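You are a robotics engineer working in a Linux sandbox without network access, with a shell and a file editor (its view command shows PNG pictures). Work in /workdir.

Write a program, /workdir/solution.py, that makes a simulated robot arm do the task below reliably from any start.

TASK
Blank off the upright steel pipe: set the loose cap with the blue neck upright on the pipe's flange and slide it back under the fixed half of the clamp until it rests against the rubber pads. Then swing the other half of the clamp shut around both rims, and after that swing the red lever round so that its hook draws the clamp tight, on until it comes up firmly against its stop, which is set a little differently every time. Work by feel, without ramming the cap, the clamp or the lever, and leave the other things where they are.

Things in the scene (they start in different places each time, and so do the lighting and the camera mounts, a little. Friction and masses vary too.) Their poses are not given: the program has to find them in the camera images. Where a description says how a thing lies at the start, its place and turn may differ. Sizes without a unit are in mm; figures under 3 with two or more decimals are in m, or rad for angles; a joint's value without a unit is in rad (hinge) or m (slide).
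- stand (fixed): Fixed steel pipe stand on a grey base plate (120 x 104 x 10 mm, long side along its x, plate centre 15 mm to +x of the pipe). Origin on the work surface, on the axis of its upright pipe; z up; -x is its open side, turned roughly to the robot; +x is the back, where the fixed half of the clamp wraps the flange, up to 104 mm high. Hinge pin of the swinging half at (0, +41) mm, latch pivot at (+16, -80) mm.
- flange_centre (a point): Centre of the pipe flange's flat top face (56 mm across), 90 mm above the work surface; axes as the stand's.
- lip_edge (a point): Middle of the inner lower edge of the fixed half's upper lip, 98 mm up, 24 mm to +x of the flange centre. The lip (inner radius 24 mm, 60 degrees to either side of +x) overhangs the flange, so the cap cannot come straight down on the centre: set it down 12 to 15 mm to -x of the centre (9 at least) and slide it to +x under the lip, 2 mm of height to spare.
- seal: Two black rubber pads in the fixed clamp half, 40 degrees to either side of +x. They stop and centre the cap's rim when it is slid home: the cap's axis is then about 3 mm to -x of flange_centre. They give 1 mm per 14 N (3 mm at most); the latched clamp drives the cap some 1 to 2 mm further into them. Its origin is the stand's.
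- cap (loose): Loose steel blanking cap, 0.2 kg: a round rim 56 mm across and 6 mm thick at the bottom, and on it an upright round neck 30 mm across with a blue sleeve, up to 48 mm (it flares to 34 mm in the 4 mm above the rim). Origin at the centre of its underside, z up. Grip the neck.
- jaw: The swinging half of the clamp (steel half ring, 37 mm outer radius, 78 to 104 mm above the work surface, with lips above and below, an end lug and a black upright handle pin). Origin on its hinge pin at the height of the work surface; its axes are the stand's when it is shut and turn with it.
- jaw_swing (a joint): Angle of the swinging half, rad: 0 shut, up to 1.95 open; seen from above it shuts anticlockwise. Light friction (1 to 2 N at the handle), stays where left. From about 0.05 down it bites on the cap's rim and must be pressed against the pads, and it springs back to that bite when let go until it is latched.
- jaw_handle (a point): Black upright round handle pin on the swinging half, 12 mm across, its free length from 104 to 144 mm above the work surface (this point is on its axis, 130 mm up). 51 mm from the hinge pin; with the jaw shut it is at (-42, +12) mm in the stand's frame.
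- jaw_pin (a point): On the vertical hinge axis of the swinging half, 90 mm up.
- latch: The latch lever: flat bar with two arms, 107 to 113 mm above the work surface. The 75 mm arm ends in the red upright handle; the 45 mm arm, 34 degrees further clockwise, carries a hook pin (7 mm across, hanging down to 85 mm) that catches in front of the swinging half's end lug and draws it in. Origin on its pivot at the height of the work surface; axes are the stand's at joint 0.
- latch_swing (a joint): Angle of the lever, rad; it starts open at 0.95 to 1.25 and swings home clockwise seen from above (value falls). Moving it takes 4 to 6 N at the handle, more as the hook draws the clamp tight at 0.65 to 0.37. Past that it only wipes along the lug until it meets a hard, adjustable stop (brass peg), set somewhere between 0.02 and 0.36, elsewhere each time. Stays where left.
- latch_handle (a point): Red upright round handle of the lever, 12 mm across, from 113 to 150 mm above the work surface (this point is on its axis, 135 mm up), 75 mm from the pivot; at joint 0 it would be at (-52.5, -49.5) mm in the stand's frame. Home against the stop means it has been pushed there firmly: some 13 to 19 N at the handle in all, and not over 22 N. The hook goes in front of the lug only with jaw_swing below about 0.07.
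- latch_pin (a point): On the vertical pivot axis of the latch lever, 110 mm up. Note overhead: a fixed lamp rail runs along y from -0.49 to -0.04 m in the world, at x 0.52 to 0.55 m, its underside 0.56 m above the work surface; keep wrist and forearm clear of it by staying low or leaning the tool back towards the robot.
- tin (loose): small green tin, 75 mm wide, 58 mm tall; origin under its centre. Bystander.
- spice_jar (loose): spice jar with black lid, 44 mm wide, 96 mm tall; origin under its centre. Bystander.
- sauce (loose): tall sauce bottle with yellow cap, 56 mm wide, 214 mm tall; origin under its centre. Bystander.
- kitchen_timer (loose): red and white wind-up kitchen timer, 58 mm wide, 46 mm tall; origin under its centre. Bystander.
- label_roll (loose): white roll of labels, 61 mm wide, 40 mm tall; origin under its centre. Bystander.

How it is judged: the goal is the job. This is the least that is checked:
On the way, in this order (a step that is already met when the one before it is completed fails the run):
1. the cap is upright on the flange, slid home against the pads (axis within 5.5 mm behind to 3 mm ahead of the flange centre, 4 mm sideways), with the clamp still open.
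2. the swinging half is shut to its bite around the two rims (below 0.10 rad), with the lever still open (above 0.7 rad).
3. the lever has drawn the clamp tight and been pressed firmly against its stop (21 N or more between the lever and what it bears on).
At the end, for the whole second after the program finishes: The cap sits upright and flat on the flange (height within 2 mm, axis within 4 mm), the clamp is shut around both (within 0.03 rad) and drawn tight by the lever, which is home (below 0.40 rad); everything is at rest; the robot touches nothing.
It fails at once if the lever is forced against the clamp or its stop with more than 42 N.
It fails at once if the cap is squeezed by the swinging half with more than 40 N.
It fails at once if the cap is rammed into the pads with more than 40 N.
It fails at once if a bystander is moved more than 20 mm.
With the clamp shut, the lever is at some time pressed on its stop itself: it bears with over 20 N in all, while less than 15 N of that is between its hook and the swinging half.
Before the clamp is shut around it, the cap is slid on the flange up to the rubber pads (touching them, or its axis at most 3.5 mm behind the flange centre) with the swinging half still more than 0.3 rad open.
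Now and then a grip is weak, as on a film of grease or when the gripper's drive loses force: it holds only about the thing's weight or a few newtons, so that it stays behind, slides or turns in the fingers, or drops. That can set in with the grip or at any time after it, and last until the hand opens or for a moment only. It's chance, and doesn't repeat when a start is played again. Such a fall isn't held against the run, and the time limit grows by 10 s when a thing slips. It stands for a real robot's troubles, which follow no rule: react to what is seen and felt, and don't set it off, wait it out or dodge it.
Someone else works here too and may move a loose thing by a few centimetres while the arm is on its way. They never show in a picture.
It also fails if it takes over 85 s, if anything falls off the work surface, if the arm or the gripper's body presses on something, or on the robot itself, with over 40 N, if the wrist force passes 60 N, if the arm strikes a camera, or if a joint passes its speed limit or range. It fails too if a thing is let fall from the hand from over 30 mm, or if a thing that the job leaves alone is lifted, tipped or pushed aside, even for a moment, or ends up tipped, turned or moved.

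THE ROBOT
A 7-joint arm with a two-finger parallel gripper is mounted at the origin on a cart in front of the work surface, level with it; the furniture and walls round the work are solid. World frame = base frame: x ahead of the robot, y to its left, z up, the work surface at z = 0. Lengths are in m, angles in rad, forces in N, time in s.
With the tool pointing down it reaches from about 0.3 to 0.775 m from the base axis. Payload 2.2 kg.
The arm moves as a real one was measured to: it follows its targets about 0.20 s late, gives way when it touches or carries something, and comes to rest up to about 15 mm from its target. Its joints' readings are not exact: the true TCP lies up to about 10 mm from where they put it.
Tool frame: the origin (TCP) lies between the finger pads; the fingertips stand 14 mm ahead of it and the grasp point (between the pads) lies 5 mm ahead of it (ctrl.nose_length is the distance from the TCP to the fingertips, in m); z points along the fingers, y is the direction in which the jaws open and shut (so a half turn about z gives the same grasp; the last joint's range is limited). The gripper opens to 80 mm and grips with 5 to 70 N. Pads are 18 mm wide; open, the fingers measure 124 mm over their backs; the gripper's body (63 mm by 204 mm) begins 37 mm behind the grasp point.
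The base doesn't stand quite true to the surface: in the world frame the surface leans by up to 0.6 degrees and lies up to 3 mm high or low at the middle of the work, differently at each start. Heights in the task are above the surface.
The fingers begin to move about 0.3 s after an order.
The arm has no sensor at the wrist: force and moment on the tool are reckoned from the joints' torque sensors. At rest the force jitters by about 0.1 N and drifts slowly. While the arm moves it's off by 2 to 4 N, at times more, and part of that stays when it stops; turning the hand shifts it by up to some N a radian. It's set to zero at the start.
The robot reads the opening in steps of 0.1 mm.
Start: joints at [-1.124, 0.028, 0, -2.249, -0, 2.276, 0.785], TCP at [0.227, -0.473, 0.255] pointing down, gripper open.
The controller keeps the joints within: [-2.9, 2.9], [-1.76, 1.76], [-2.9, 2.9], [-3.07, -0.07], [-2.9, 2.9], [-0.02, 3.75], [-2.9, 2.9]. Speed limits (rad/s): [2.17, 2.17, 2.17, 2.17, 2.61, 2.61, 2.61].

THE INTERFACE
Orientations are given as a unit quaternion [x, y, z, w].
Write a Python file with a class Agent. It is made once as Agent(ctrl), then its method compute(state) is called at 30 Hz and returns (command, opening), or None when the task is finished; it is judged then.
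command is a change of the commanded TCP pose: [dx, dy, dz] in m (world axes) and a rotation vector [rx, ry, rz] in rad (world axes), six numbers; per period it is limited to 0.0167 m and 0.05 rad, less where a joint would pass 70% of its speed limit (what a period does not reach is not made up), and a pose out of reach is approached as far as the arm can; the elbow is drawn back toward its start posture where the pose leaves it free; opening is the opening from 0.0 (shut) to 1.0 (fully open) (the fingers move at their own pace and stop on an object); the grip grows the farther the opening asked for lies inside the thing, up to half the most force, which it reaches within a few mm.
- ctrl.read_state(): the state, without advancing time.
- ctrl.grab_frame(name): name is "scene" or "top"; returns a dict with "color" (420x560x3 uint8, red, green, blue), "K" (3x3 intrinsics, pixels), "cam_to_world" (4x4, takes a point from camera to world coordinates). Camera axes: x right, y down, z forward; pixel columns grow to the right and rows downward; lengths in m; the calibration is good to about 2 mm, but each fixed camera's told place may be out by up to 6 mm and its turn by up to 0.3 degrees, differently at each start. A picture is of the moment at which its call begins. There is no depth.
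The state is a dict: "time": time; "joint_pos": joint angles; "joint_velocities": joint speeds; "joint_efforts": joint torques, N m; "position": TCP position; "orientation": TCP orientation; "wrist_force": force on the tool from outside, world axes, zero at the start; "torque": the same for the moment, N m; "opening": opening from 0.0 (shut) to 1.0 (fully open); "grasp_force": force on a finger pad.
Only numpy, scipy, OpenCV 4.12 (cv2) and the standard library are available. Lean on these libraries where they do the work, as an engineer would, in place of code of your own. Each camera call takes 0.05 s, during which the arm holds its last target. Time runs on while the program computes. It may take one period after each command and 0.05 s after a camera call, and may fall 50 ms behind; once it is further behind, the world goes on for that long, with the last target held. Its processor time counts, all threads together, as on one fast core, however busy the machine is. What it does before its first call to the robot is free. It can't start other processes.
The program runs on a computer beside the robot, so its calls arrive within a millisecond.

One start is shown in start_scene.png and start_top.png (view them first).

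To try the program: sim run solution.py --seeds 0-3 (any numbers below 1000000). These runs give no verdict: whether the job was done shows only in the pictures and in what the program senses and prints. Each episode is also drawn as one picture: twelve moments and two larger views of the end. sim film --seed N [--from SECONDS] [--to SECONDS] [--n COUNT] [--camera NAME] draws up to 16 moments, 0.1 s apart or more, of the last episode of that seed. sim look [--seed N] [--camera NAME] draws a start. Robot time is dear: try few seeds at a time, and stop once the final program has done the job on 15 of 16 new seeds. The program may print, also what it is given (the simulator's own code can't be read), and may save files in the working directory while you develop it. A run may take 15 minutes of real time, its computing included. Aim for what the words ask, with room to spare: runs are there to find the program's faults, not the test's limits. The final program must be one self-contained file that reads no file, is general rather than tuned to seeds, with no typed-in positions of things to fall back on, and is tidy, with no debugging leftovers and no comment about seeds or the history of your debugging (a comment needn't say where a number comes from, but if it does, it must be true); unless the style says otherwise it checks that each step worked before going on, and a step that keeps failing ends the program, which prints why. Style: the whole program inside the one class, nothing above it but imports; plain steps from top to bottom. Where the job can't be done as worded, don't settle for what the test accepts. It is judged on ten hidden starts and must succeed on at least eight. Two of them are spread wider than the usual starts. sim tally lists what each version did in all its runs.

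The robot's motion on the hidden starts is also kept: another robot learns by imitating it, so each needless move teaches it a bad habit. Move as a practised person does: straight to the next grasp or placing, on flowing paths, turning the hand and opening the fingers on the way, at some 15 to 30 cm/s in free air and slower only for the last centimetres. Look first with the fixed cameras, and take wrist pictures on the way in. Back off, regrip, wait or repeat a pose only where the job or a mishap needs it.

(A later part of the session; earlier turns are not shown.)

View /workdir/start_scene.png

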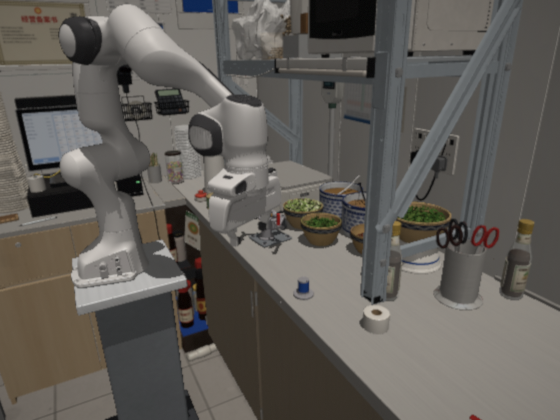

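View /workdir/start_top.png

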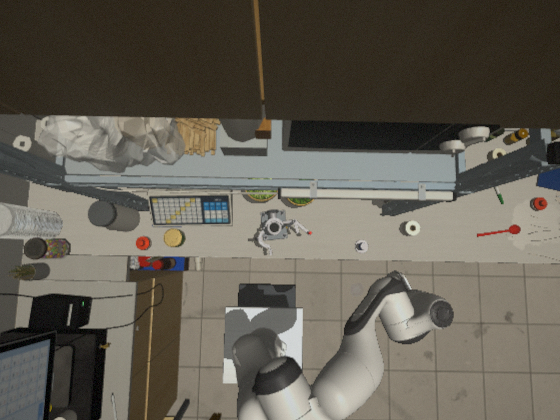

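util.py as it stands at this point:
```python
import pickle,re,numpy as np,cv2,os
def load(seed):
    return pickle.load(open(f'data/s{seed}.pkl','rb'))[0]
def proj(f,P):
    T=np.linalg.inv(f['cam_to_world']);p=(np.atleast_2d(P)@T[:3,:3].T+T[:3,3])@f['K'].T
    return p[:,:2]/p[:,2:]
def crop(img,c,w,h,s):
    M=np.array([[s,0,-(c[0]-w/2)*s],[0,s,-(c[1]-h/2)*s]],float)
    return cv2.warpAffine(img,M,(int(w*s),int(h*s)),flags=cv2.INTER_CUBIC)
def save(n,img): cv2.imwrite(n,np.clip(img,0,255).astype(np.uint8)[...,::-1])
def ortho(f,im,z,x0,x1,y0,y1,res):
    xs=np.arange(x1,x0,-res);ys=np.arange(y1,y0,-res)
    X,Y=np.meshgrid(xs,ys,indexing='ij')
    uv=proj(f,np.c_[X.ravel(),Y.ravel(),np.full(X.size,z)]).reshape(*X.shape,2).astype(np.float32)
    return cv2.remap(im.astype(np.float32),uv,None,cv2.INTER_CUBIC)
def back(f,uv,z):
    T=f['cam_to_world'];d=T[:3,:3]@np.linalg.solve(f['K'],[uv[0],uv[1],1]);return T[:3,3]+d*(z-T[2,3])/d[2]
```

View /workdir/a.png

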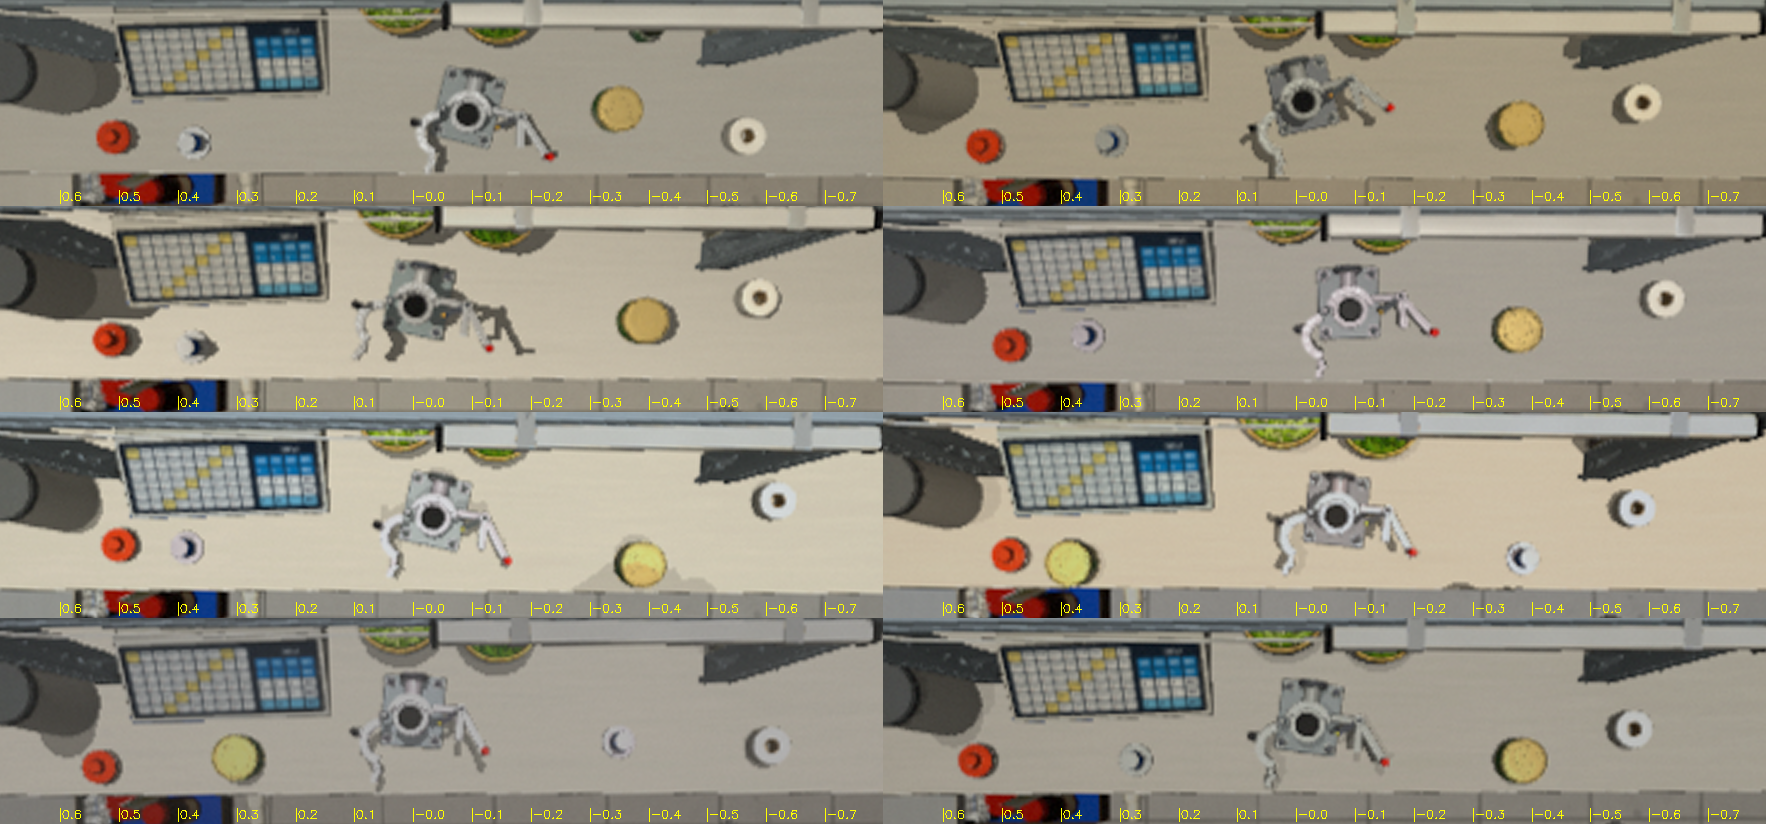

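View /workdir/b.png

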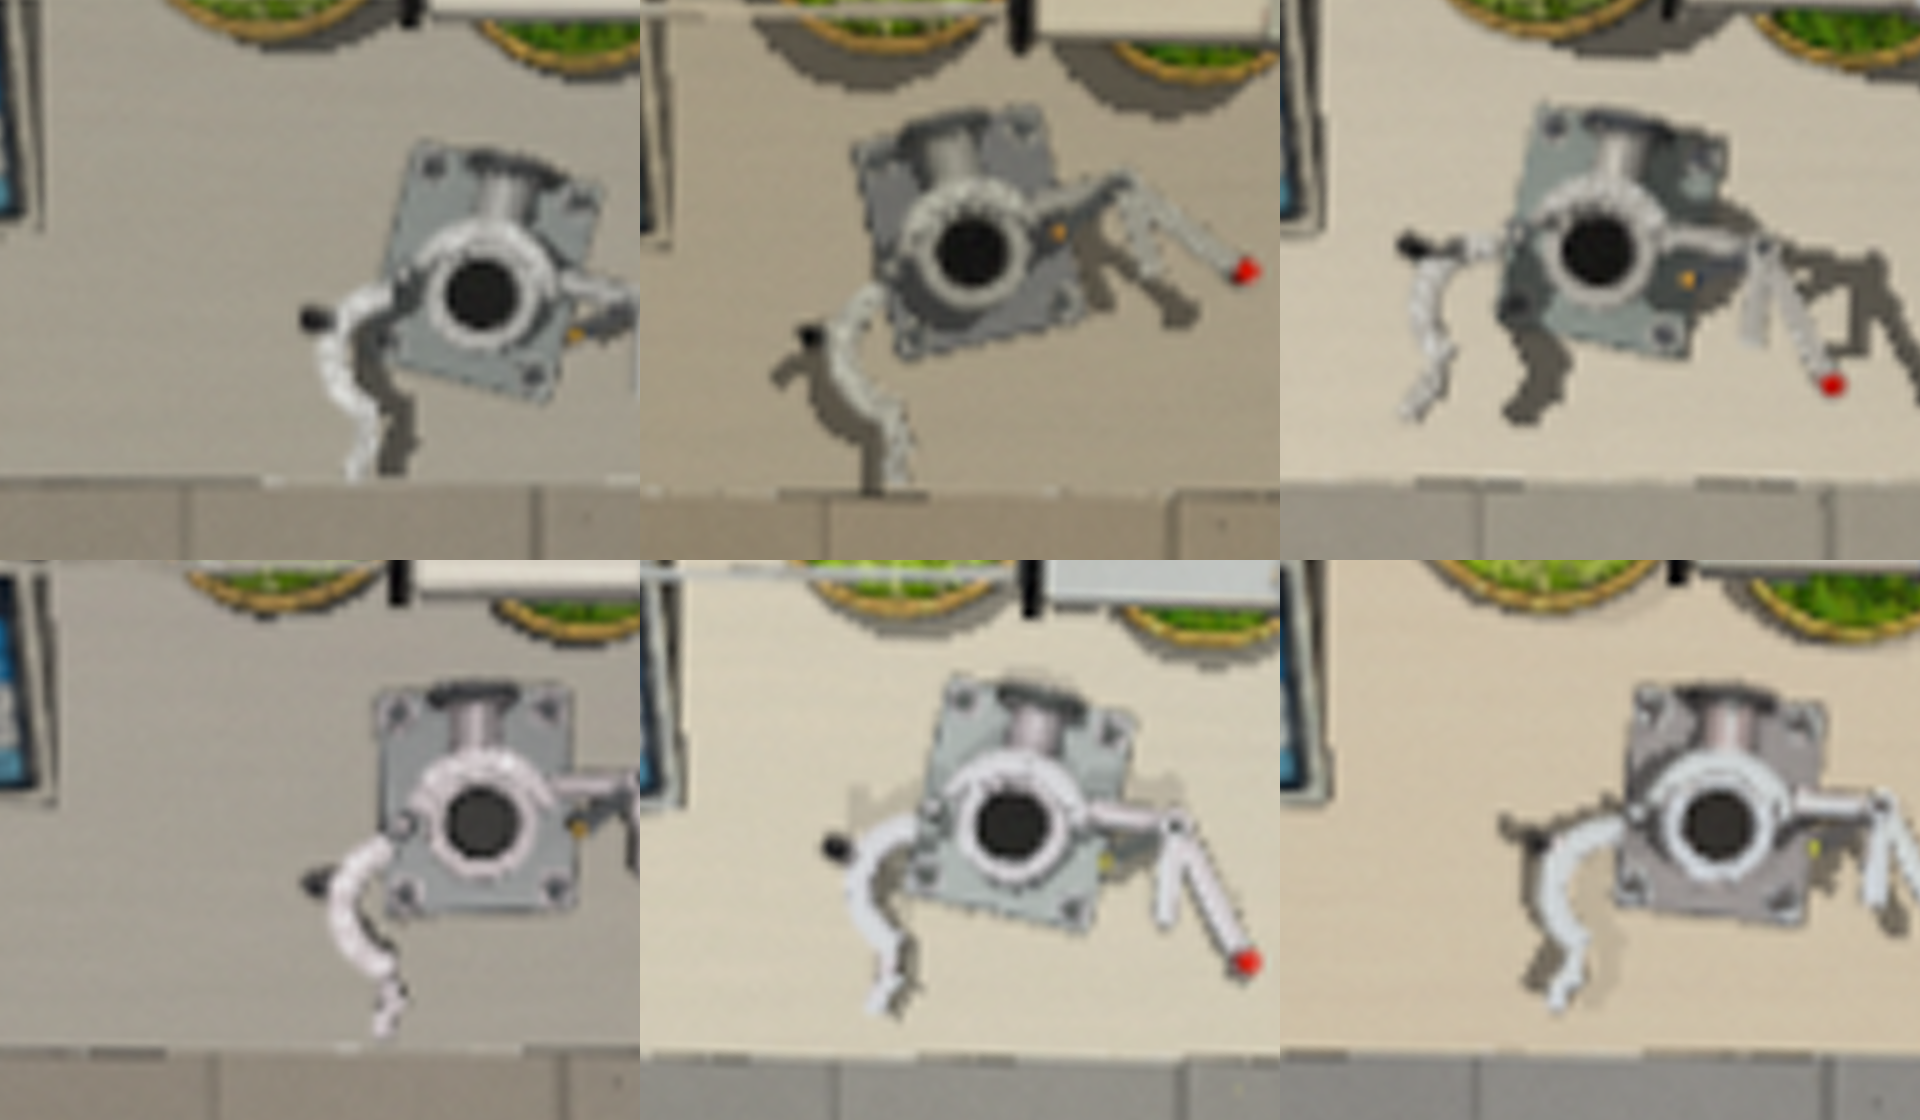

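```bash
cd /workdir; python3 - <<'E'
from util import *
np.set_printoptions(linewidth=200)
for s,p in ((6,(.44,-.335,.03)),(1,(.41,.305,.03))):
    fr=load(s);f=fr['top'][0];u,v=proj(f,p)[0].round().astype(int)
    im=f['color'].astype(int)[v-6:v+7,u-8:u+9]
    print(im[...,2]);print(im[...,2]-im[...,0]);print(im[...,2]-im[...,1])
f=load(6)['scene'][0];u,v=proj(f,(.44,-.335,.03))[0].round().astype(int)
im=f['color'].astype(int)[v-10:v+12,u-10:u+11];print(im[...,2]-im[...,0]);print(im[12])
rows=[]
for s in range(8):
    f=load(s)['top'][0];c=f['color'].astype(np.float32)
    b=(c[...,2]-np.maximum(c[...,0],c[...,1]))/(c.sum(2)/3+30)
    r=(c[...,0]-np.maximum(c[...,2],c[...,1]))/(c.sum(2)/3+30)
    rows.append(cv2.resize(np.dstack([r*300,(b>.15)*120,b*600])[180:290,80:480],None,fx=2,fy=2,interpolation=0))
save('a.png',np.vstack([np.hstack(rows[i:i+2]) for i in range(0,8,2)]))
E
```

View /workdir/a.png

```text
[[152 153 156 153 155 153 154 157 160 163 163 165 159 155 153 155 151]
 [152 152 151 153 155 149 148 171 170 172 173 173 171 167 162 154 150]
 [152 154 153 152 147 135 164 179 178 171 164 172 158 176 171 162 152]
 [154 152 154 152 140 162 174 170 145 126 132 173 167 176 174 164 160]
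 [152 156 154 146 131 177 171 146  91 104 156 176 176 176 174 172 169]
 [155 155 157 153 150 174 162 108  87 139 176 176 176 175 176 178 165]
 [153 155 154 154 158 177 156  75  92 149 177 177 180 176 174 174 170]
 [152 155 154 151 151 175 155  70  92 152 177 177 178 179 179 176 171]
 [154 147 154 148 141 177 158  82  76 124 175 174 175 176 174 174 169]
 [153 154 152 144 123 180 163 105  75  80 137 166 174 175 171 156 169]
 [154 154 157 152 133 154 169 149 104  94  97 123 139 150 173 162 161]
 [155 156 154 154 151 148 153 164 118 114 108 113 128 165 171 154 152]
 [154 155 151 155 154 151 144 138 145 161 158 160 163 167 144 153 153]]
[[-17 -19 -16 -17 -17 -14 -16 -16 -11 -10  -9  -8 -11 -16 -16 -17 -17]
 [-18 -17 -17 -15 -18 -15  -9  -6  -6  -3  -2  -3  -4  -7 -13 -15 -19]
 [-18 -15 -16 -18 -16 -11  -3   0   0  -3  -2   0  -3  -1  -5 -11 -18]
 [-15 -17 -15 -16  -9  -1  -1   0  -1   4   1  -2  -1  -3  -3  -6 -14]
 [-18 -17 -16 -14  -5  -2  -2  -3   5  13   0  -3  -1  -1  -1  -3  -5]
 [-13 -17 -16 -13  -3  -2  -5   3  13   9  -1   0   0  -2  -3  -3  -5]
 [-16 -15 -16 -12  -3  -1  -2   6   7   1  -1  -3  -2   0  -2  -2  -3]
 [-17 -16 -17 -15  -1  -1  -2   5  16  17   0  -1  -1  -2  -1  -1  -5]
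 [-16 -18 -17 -14  -4   0  -3   0  18  11   0  -2  -4  -3  -2  -2  -4]
 [-17 -17 -16 -14  -5  -1  -4   1   8   6   3  -1  -3  -3  -2  -4  -6]
 [-16 -17 -17 -16 -10  -4  -3   1  -2   4   7   3   4  -1  -3  -6 -10]
 [-18 -16 -17 -17 -15 -11   0  -2  -4  -5  -3  -2   3  -1  -4  -8 -14]
 [-17 -17 -17 -16 -14 -14 -11  -4  -2   0  -4   0  -2  -3  -7 -12 -15]]
[[-12 -13  -8 -13  -9 -10  -9 -10  -6  -6  -2   0  -5  -8 -11 -11 -11]
 [-12 -10 -11  -9 -11 -10  -4  -3  -3  -2   0   1   1  -4  -8 -10 -12]
 [-12  -9 -10 -13  -9  -5  -2  -1   0   0   0   3   1   2  -1  -4 -10]
 [-11 -11 -10  -9  -5   0   0   4   1   3   3   1   1   0   1  -1  -8]
 [-12 -11 -10  -8  -2   0   1   4   5   9  -1  -2   1   1   3   2   0]
 [ -9 -10  -9  -7  -1   1   4   5  11   6  -1  -1   0   0   1   2   1]
 [-10 -10 -12  -9  -1   0   4   6   8   1   0  -1   2   1   1   1   4]
 [-13 -10 -10  -8  -1   1   4   4  13  12  -1   1   2   1   2   2   0]
 [-10 -13 -12  -9   0   1   0   3  12   7   0   1  -1   0   3   1   2]
 [-11 -12 -10  -9  -2   0  -1   4  11   5   4   1  -1   1   4   1  -1]
 [-12 -11  -9 -10  -7  -3  -2   3   2   5   8   4   7   2   3   2  -5]
 [-11  -8 -10 -12  -9  -6   0  -1   2   1   3   3   6   4   4  -1 -10]
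 [-10 -11 -11 -12  -9 -10  -5  -1   2   4   1   5   4   1  -1  -7 -11]]
[[131 133 130 133 131 131 128 128 129 129 128 124 120 120 131 132 127]
 [134 132 131 132 126 130 127 128 127 133 130 131 120 109 119 132 132]
 [130 127 131 133 122 126 116 116 106 109 117 132 131 114 110 130 131]
 [133 129 127 130 131 125 123 123 108  93  91 130 129 128 114 113 131]
 [131 132 127 128 128 133 133 131 124  97  80  99 121 127 124 107 131]
 [128 129 130 129 131 132 131 132 133 116  64  79 109 129 121 109 132]
 [128 134 131 130 132 133 131 130 132 124  63  76 101 132 123 112 131]
 [133 132 128 129 130 132 132 131 131 111  64  76 110 128 120 101 132]
 [132 132 124 119 133 130 131 133 122  86  62  82 116 129 125 116 132]
 [133 133 128 116 116 132 126 113  92  66  82 106 127 124 120 131 130]
 [134 135 132 117  86 104  97  83  74  96 117 125 126 131 125 133 132]
 [133 128 129 121  96 118 103  82 112 124 130 130 120 114 132 133 130]
 [133 133 131 130 121 127 119 113 126 125 121 114 128 120 131 133 129]]
[[-35 -34 -34 -33 -32 -27 -24 -20 -17 -17 -21 -19 -25 -33 -36 -33 -35]
 [-35 -34 -34 -29 -20 -18 -17 -15 -15 -13 -15 -15 -16 -23 -33 -34 -34]
 [-35 -34 -33 -23 -17 -14 -10  -2   1  -5 -14 -14 -13 -20 -24 -33 -34]
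 [-31 -32 -26 -18 -15 -16 -13  -3  21  35  -3 -15 -14 -16 -16 -30 -37]
 [-34 -31 -21 -16 -14 -16 -14 -13  -1  39  28  -6 -13 -16 -16 -22 -36]
 [-34 -28 -18 -20 -14 -15 -15 -14 -12   0  58  18 -11 -15 -15 -20 -35]
 [-34 -30 -17 -17 -15 -15 -16 -15 -14  -9  46  22 -13 -13 -14 -17 -37]
 [-35 -31 -21 -17 -17 -14 -15 -14 -16  -8  49  14 -13 -16 -13 -17 -36]
 [-35 -33 -21 -13 -14 -17 -14 -13 -11  12  39   5 -13 -14 -20 -28 -32]
 [-33 -33 -26 -14 -14 -17 -11   1   1  23   7  -7 -13 -14 -19 -32 -33]
 [-34 -35 -31 -19 -10 -11  -9   1   1  -7 -10 -14 -15 -15 -26 -36 -35]
 [-34 -36 -35 -28 -13 -11 -15 -10 -13 -12 -13 -14 -14 -18 -31 -33 -35]
 [-35 -34 -37 -33 -29 -21 -14 -13 -17 -15 -16 -19 -28 -30 -35 -34 -35]]
[[-24 -23 -23 -23 -23 -20 -18 -14 -13 -13 -17 -14 -16 -22 -24 -22 -25]
 [-25 -22 -24 -22 -17 -14 -15 -12 -12 -11 -13 -11 -13 -16 -23 -23 -21]
 [-26 -26 -25 -18 -14 -13  -9  -4   1  -5 -12 -13 -10 -16 -15 -22 -22]
 [-22 -23 -19 -12 -13 -14 -11  -6  12  22  -5 -12 -12 -13 -13 -22 -24]
 [-24 -22 -16 -13 -15 -13 -12 -11  -3  24  18  -8 -11 -11 -10 -15 -23]
 [-24 -21 -16 -13 -13 -14 -14 -11 -12  -1  34  12 -10 -13 -13 -14 -23]
 [-23 -21 -12 -13 -13 -15 -13 -13 -12  -8  27  15 -11 -10 -14 -13 -25]
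 [-21 -22 -15 -15 -13 -15 -12 -11 -14  -7  26  10  -9 -12 -11 -13 -25]
 [-23 -22 -15 -11 -13 -13 -14 -12 -12   6  26   3 -10 -13 -14 -20 -21]
 [-23 -19 -20 -14 -12 -15 -11  -2  -3  16   3  -8 -11 -12 -13 -22 -22]
 [-22 -21 -20 -14  -7 -10  -8  -1  -4  -6  -9 -11 -14 -13 -18 -25 -24]
 [-23 -25 -24 -19 -10 -10 -11  -9 -12 -12 -13 -12 -13 -14 -21 -24 -24]
 [-23 -26 -26 -22 -21 -16 -10 -11 -13 -15 -14 -14 -21 -21 -24 -20 -23]]
[[-11 -12 -11 -11 -11 -11 -11 -12 -11 -11 -12 -11 -10 -10 -11 -11 -11 -11 -11 -11 -11]
 [-11 -11 -12 -12 -12 -11 -11 -12 -10  -9 -10  -9  -9 -10 -10 -11 -11 -11 -11 -11 -10]
 [-12 -11 -11 -12 -12 -11 -10  -9  -7  -5  -6  -5  -5  -6  -7  -9 -10 -11 -11 -12 -10]
 [-11 -10 -11 -11 -12 -10  -8  -5  -3  -3  -3  -2  -2  -2  -3  -5  -9 -11 -11 -11 -11]
 [-11 -11 -11 -11 -12 -10  -5  -3  -1  -1  -1  -2  -2  -2  -3  -3  -6 -10 -11 -11 -10]
 [-11 -11 -12 -12 -11  -8  -3  -2  -2  -2  -2  -1  -2  -2  -3  -2  -4  -9 -11 -11 -11]
 [-12 -12 -12 -11 -10  -6   0   0  -2  -1  -2  -2  -1  -1  -1   0  -1  -8 -10 -12 -11]
 [-11 -12 -12 -11 -11  -3   8  11   5   1   0   0   0   0   9  13  11  -5 -10 -11 -11]
 [-11 -11 -11 -11 -11  -3  13  28  25  19  16  16  21  21  30  34  18  -3 -11 -11 -10]
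 [-12 -11 -11 -11 -10  -3  14  35  41  44  43  43  47  46  45  41  19  -4 -11 -11 -11]
 [-12 -11 -11 -12 -11  -4  14  36  45  47  48  49  50  49  47  41  20  -4 -11 -11 -11]
 [-11 -11 -11 -12 -11  -3  14  36  44  47  48  50  49  48  47  41  19  -3 -11 -12 -13]
 [-11 -11 -12 -11 -11  -3  15  36  44  47  49  49  49  48  47  40  20  -3 -11 -12 -12]
 [-11 -11 -11 -11 -10  -2  15  37  46  47  50  49  50  49  46  40  20  -2 -10 -11 -12]
 [-12 -11 -10 -10  -7   1  17  37  46  48  50  50  49  48  46  41  20   2  -6  -9 -11]
 [-12 -11  -8  -6  -3   2  15  36  45  48  49  50  49  48  45  38  19   2  -2  -6  -9]
 [-11 -10  -5  -2  -2  -1  10  28  42  47  48  49  48  45  41  30  10   0  -2  -3  -7]
 [-11  -8  -4  -3  -2  -1   2  11  21  31  38  40  36  32  20  10   2  -1  -1  -2  -4]
 [-10  -6  -2  -3  -3  -2  -2   0   4   9  13  15  12  10   3   0  -1  -2  -1  -2  -3]
 [-11  -7  -3  -2  -2  -2  -2  -2  -1   0   0   0  -1  -1  -2  -2  -2  -2  -2  -2  -2]
 [-10  -7  -3  -2  -2  -1  -2  -1  -2  -1  -2  -2  -2  -2  -2  -2  -2  -2  -2  -2  -3]
 [-10  -9  -6  -3  -2  -1  -2  -2  -2  -2  -1  -2  -2  -2  -2  -2  -1  -2  -2  -2  -6]]
[[169 162 158]
 [169 162 158]
 [170 162 158]
 [170 163 159]
 [168 161 157]
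 [143 139 140]
 [ 90  91 105]
 [ 50  57  86]
 [ 44  53  88]
 [ 44  55  91]
 [ 44  55  93]
 [ 45  56  94]
 [ 45  56  94]
 [ 45  56  93]
 [ 44  55  91]
 [ 51  60  91]
 [ 92  96 112]
 [148 144 145]
 [168 161 157]
 [170 163 158]
 [171 163 159]]
```

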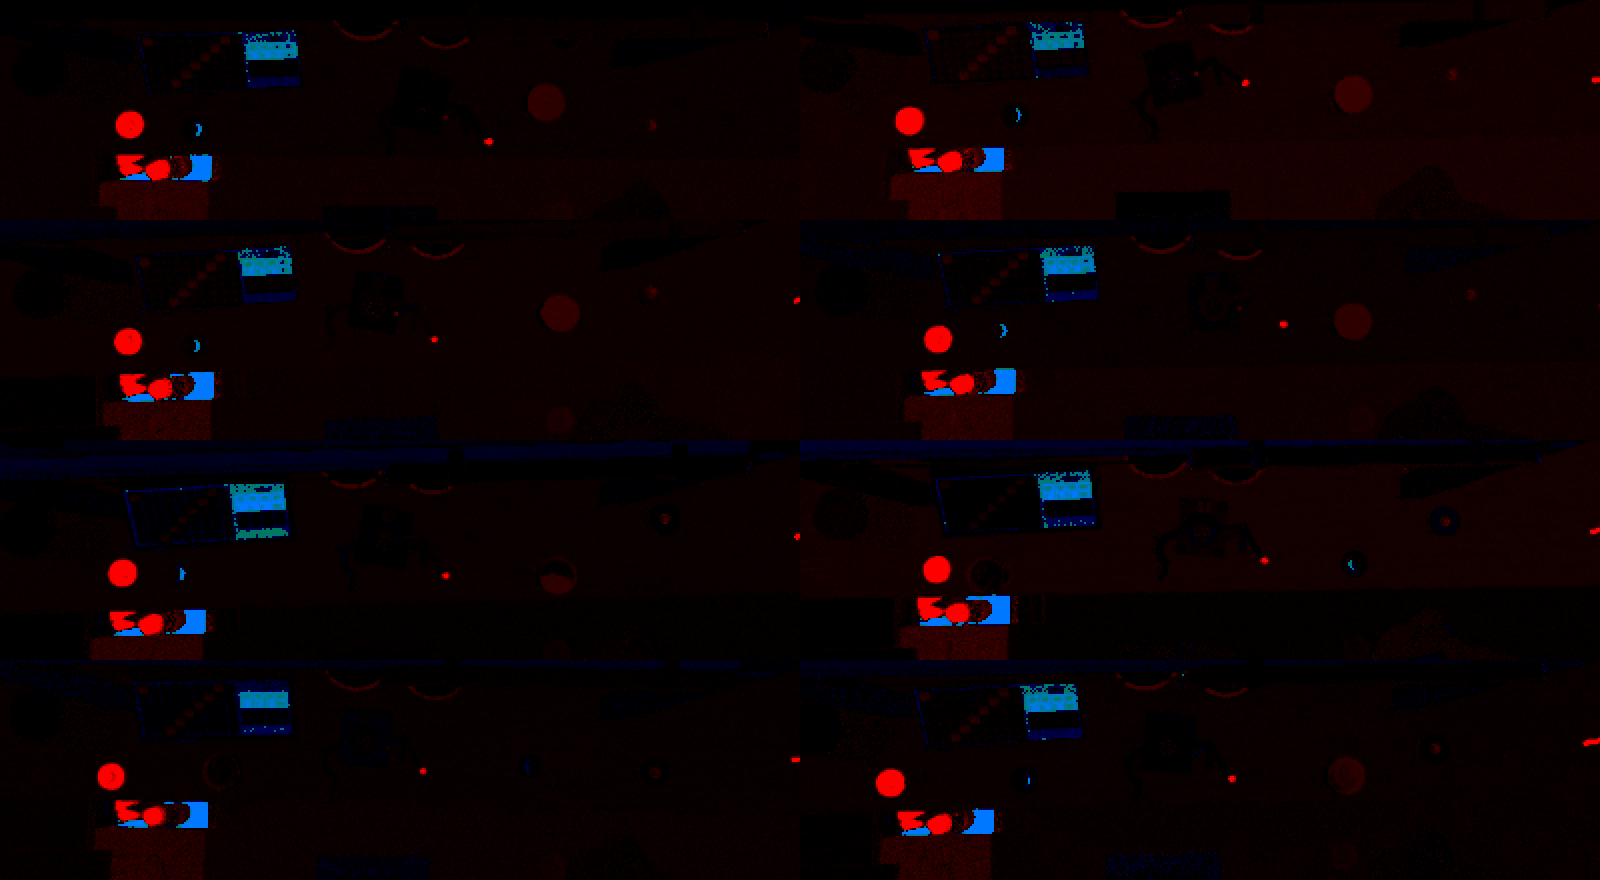

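```bash
cd /workdir; cat > probe.py <<'E'
import numpy as np, pickle, cv2
from scipy.spatial.transform import Rotation as R
class Agent:
    def __init__(s, ctrl):
        s.c=ctrl; s.g=s.run(); s.log=[]; s.fr=[]; s.op=1.
    def compute(s, st):
        s.st=st
        return next(s.g,None)
    def snap(s,tag):
        for n in ('scene','top'):
            st=s.c.read_state(); s.fr.append((tag,n,st,s.c.grab_frame(n)))
    def go(s,p,T,hold=0):
        a=s.cmd.copy();p=np.array(p);n=int(T*30)
        for i in range(1,n+1+int(hold*30)):
            u=min(1,i/n);q=a+(p-a)*(3*u*u-2*u**3);d=q-s.cmd;s.cmd=q
            s.log.append((s.st,q)); yield np.r_[d[:3],0,0,d[3]],s.op
    def run(s):
        s.snap('start');f=s.fr[-1][3];k=int(abs(f['cam_to_world'][0,3])*1e7)
        c=f['color'].astype(np.float32);b=(c[...,2]-np.maximum(c[...,0],c[...,1]))/(c.sum(2)/3+30)
        n,l,stt,ce=cv2.connectedComponentsWithStats((b>.09).astype(np.uint8))
        T=f['cam_to_world'];best=0
        for i in range(1,n):
            d=T[:3,:3]@np.linalg.solve(f['K'],[*ce[i],1]);p=T[:3,3]+d*(.03-T[2,3])/d[2]
            if .375<p[0]<.47 and .2<abs(p[1])<.45 and best<stt[i,4]<60: best=stt[i,4];cap=p[:2]+.012*d[:2]/np.linalg.norm(d[:2])
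        print(k,cap)
        m=R.from_quat(s.st['orientation']).as_matrix();s.cmd=np.r_[s.st['position'],np.arctan2(m[1,0],m[0,0])]
        e=cap-s.fr[0][3]['cam_to_world'][:2,3];yaw=np.arctan2(e[1],e[0])-np.pi/2
        yield from s.go([*cap,.22,yaw],3,.8);s.snap('high')
        yield from s.go([*cap,.13,yaw],.8,.6);s.snap('mid')
        yield from s.go([*cap,.09,yaw],.6,.6);s.snap('low')
        yield from s.go([*cap,.22,yaw],1)
        p=np.array([.43,-.05,.21,0])
        yield from s.go(p,2,1);s.snap('stand')
        for ax in range(3):
            d=np.eye(4)[ax]*.03
            yield from s.go(p+d,1.5,.5)
            yield from s.go(p,1.5,.5)
        yield from s.go(p+[0,0,0,.8],1.5,.5)
        s.op=.3
        yield from s.go(p+[0,0,0,-.3],2,.5);s.snap('end')
        pickle.dump((s.log,s.fr),open(f'data/p_{"L" if cap[1]>0 else "R"}.pkl','wb'))
E
sim run probe.py --seeds 5-7; ls data pics
```

```text
seed 5: ran (28.8 s)
  peaks (forces smoothed over 0.04 s; joint_speed as a share of its limit): {'wrist_N': 0.93, 'joint_speed': 0.31}
  printed:
    3859931 [ 0.39980158 -0.38456   ]
seed 6: ran (28.8 s)
  peaks (forces smoothed over 0.04 s; joint_speed as a share of its limit): {'wrist_N': 0.93, 'joint_speed': 0.31}
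  printed:
    4037478 [ 0.43698266 -0.34840668]
seed 7: ran (28.8 s)
  peaks (forces smoothed over 0.04 s; joint_speed as a share of its limit): {'wrist_N': 0.91, 'joint_speed': 0.34}
  printed:
    4038532 [0.40776827 0.27005736]
seed 5 drawn, picture: /workdir/pics/film_11_5.png
seed 6 drawn, picture: /workdir/pics/film_11_6.png
seed 7 drawn, picture: /workdir/pics/film_11_7.png
3 run
data:
p_L.pkl
p_R.pkl
s0.pkl
s1.pkl
s2.pkl
s3.pkl
s4.pkl
s5.pkl
s6.pkl
s7.pkl

pics:
film_11_5.png
film_11_6.png
film_11_7.png
```

```bash
cd /workdir; cat >> util.py <<'E'
def plot(t,series,W=1800,H=230,marks=()):
    out=[]
    for name,Y in series:
        Y=np.array(Y).reshape(len(t),-1);im=np.full((H,W,3),255,np.uint8);lo,hi=Y.min(),Y.max()+1e-9
        X=lambda a:(50+(np.array(a)-t[0])/(t[-1]-t[0])*(W-60)).astype(int);V=lambda y:(H-15-(np.array(y)-lo)/(hi-lo)*(H-25)).astype(int)
        st=10**np.floor(np.log10((hi-lo)/3));st*=5 if (hi-lo)/st>20 else 2 if (hi-lo)/st>9 else 1
        for y in np.arange(np.ceil(lo/st)*st,hi,st): cv2.line(im,(50,int(V(y))),(W,int(V(y))),(220,)*3);cv2.putText(im,'%.4g'%round(y,6),(2,int(V(y))+4),0,.4,(0,0,0))
        for a in range(int(t[0])+1,int(t[-1])+1): cv2.line(im,(int(X(a)),0),(int(X(a)),H),(220,)*3);cv2.putText(im,str(a),(int(X(a)),H-2),0,.4,(0,0,0))
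        for y,c in zip(Y.T,[(255,0,0),(0,160,0),(0,0,255),(0,0,0),(200,0,200),(0,190,190),(200,150,0)]): cv2.polylines(im,[np.c_[X(t),V(y)].astype(np.int32)],False,c,1,cv2.LINE_AA)
        cv2.putText(im,name,(60,14),0,.5,(0,0,0));out.append(im)
    return np.vstack(out)
E
python3 - <<'E'
from util import *
from scipy.spatial.transform import Rotation as R
o=[];rows=[]
for side in 'LR':
    log,fr=pickle.load(open(f'data/p_{side}.pkl','rb'))
    t=np.array([a['time'] for a,_ in log]);P=np.array([a['position'] for a,_ in log]);C=np.array([c for _,c in log])
    Cd=np.array([np.interp(t-.2,t,c) for c in C.T]).T
    rot=[(R.from_quat(a['orientation'])*(R.from_euler('xz',[np.pi,c[3]])).inv()).as_rotvec() for (a,_),c in zip(log,Cd)]
    o.append(plot(t,[('pos-cmd(t-.2) mm',(P-Cd[:,:3])*1e3),('rot deg',np.degrees(rot)),('F',[a['wrist_force'] for a,_ in log])]))
    r=[];r2=[]
    for tag,n,st,f in fr:
        M=R.from_quat(st['orientation']).as_matrix();p=st['position'];c=proj(f,p-[0,0,.02])[0];w=64 if n=='scene' else 80;s=320//w
        im=crop(f['color'],c,w,w,s)
        for sg in(-1,1):
            q=(proj(f,p+M@[0,sg*.04*st['opening'],.005])[0]-c+w/2)*s;cv2.circle(im,tuple(q.astype(int).tolist()),2,(0,255,0),-1)
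        (r if n=='scene' else r2).append(im)
    rows+=[np.hstack(r),np.hstack(r2)]
save('a.png',np.vstack(o));save('b.png',np.vstack(rows))
E
```

View /workdir/a.png

View /workdir/b.png

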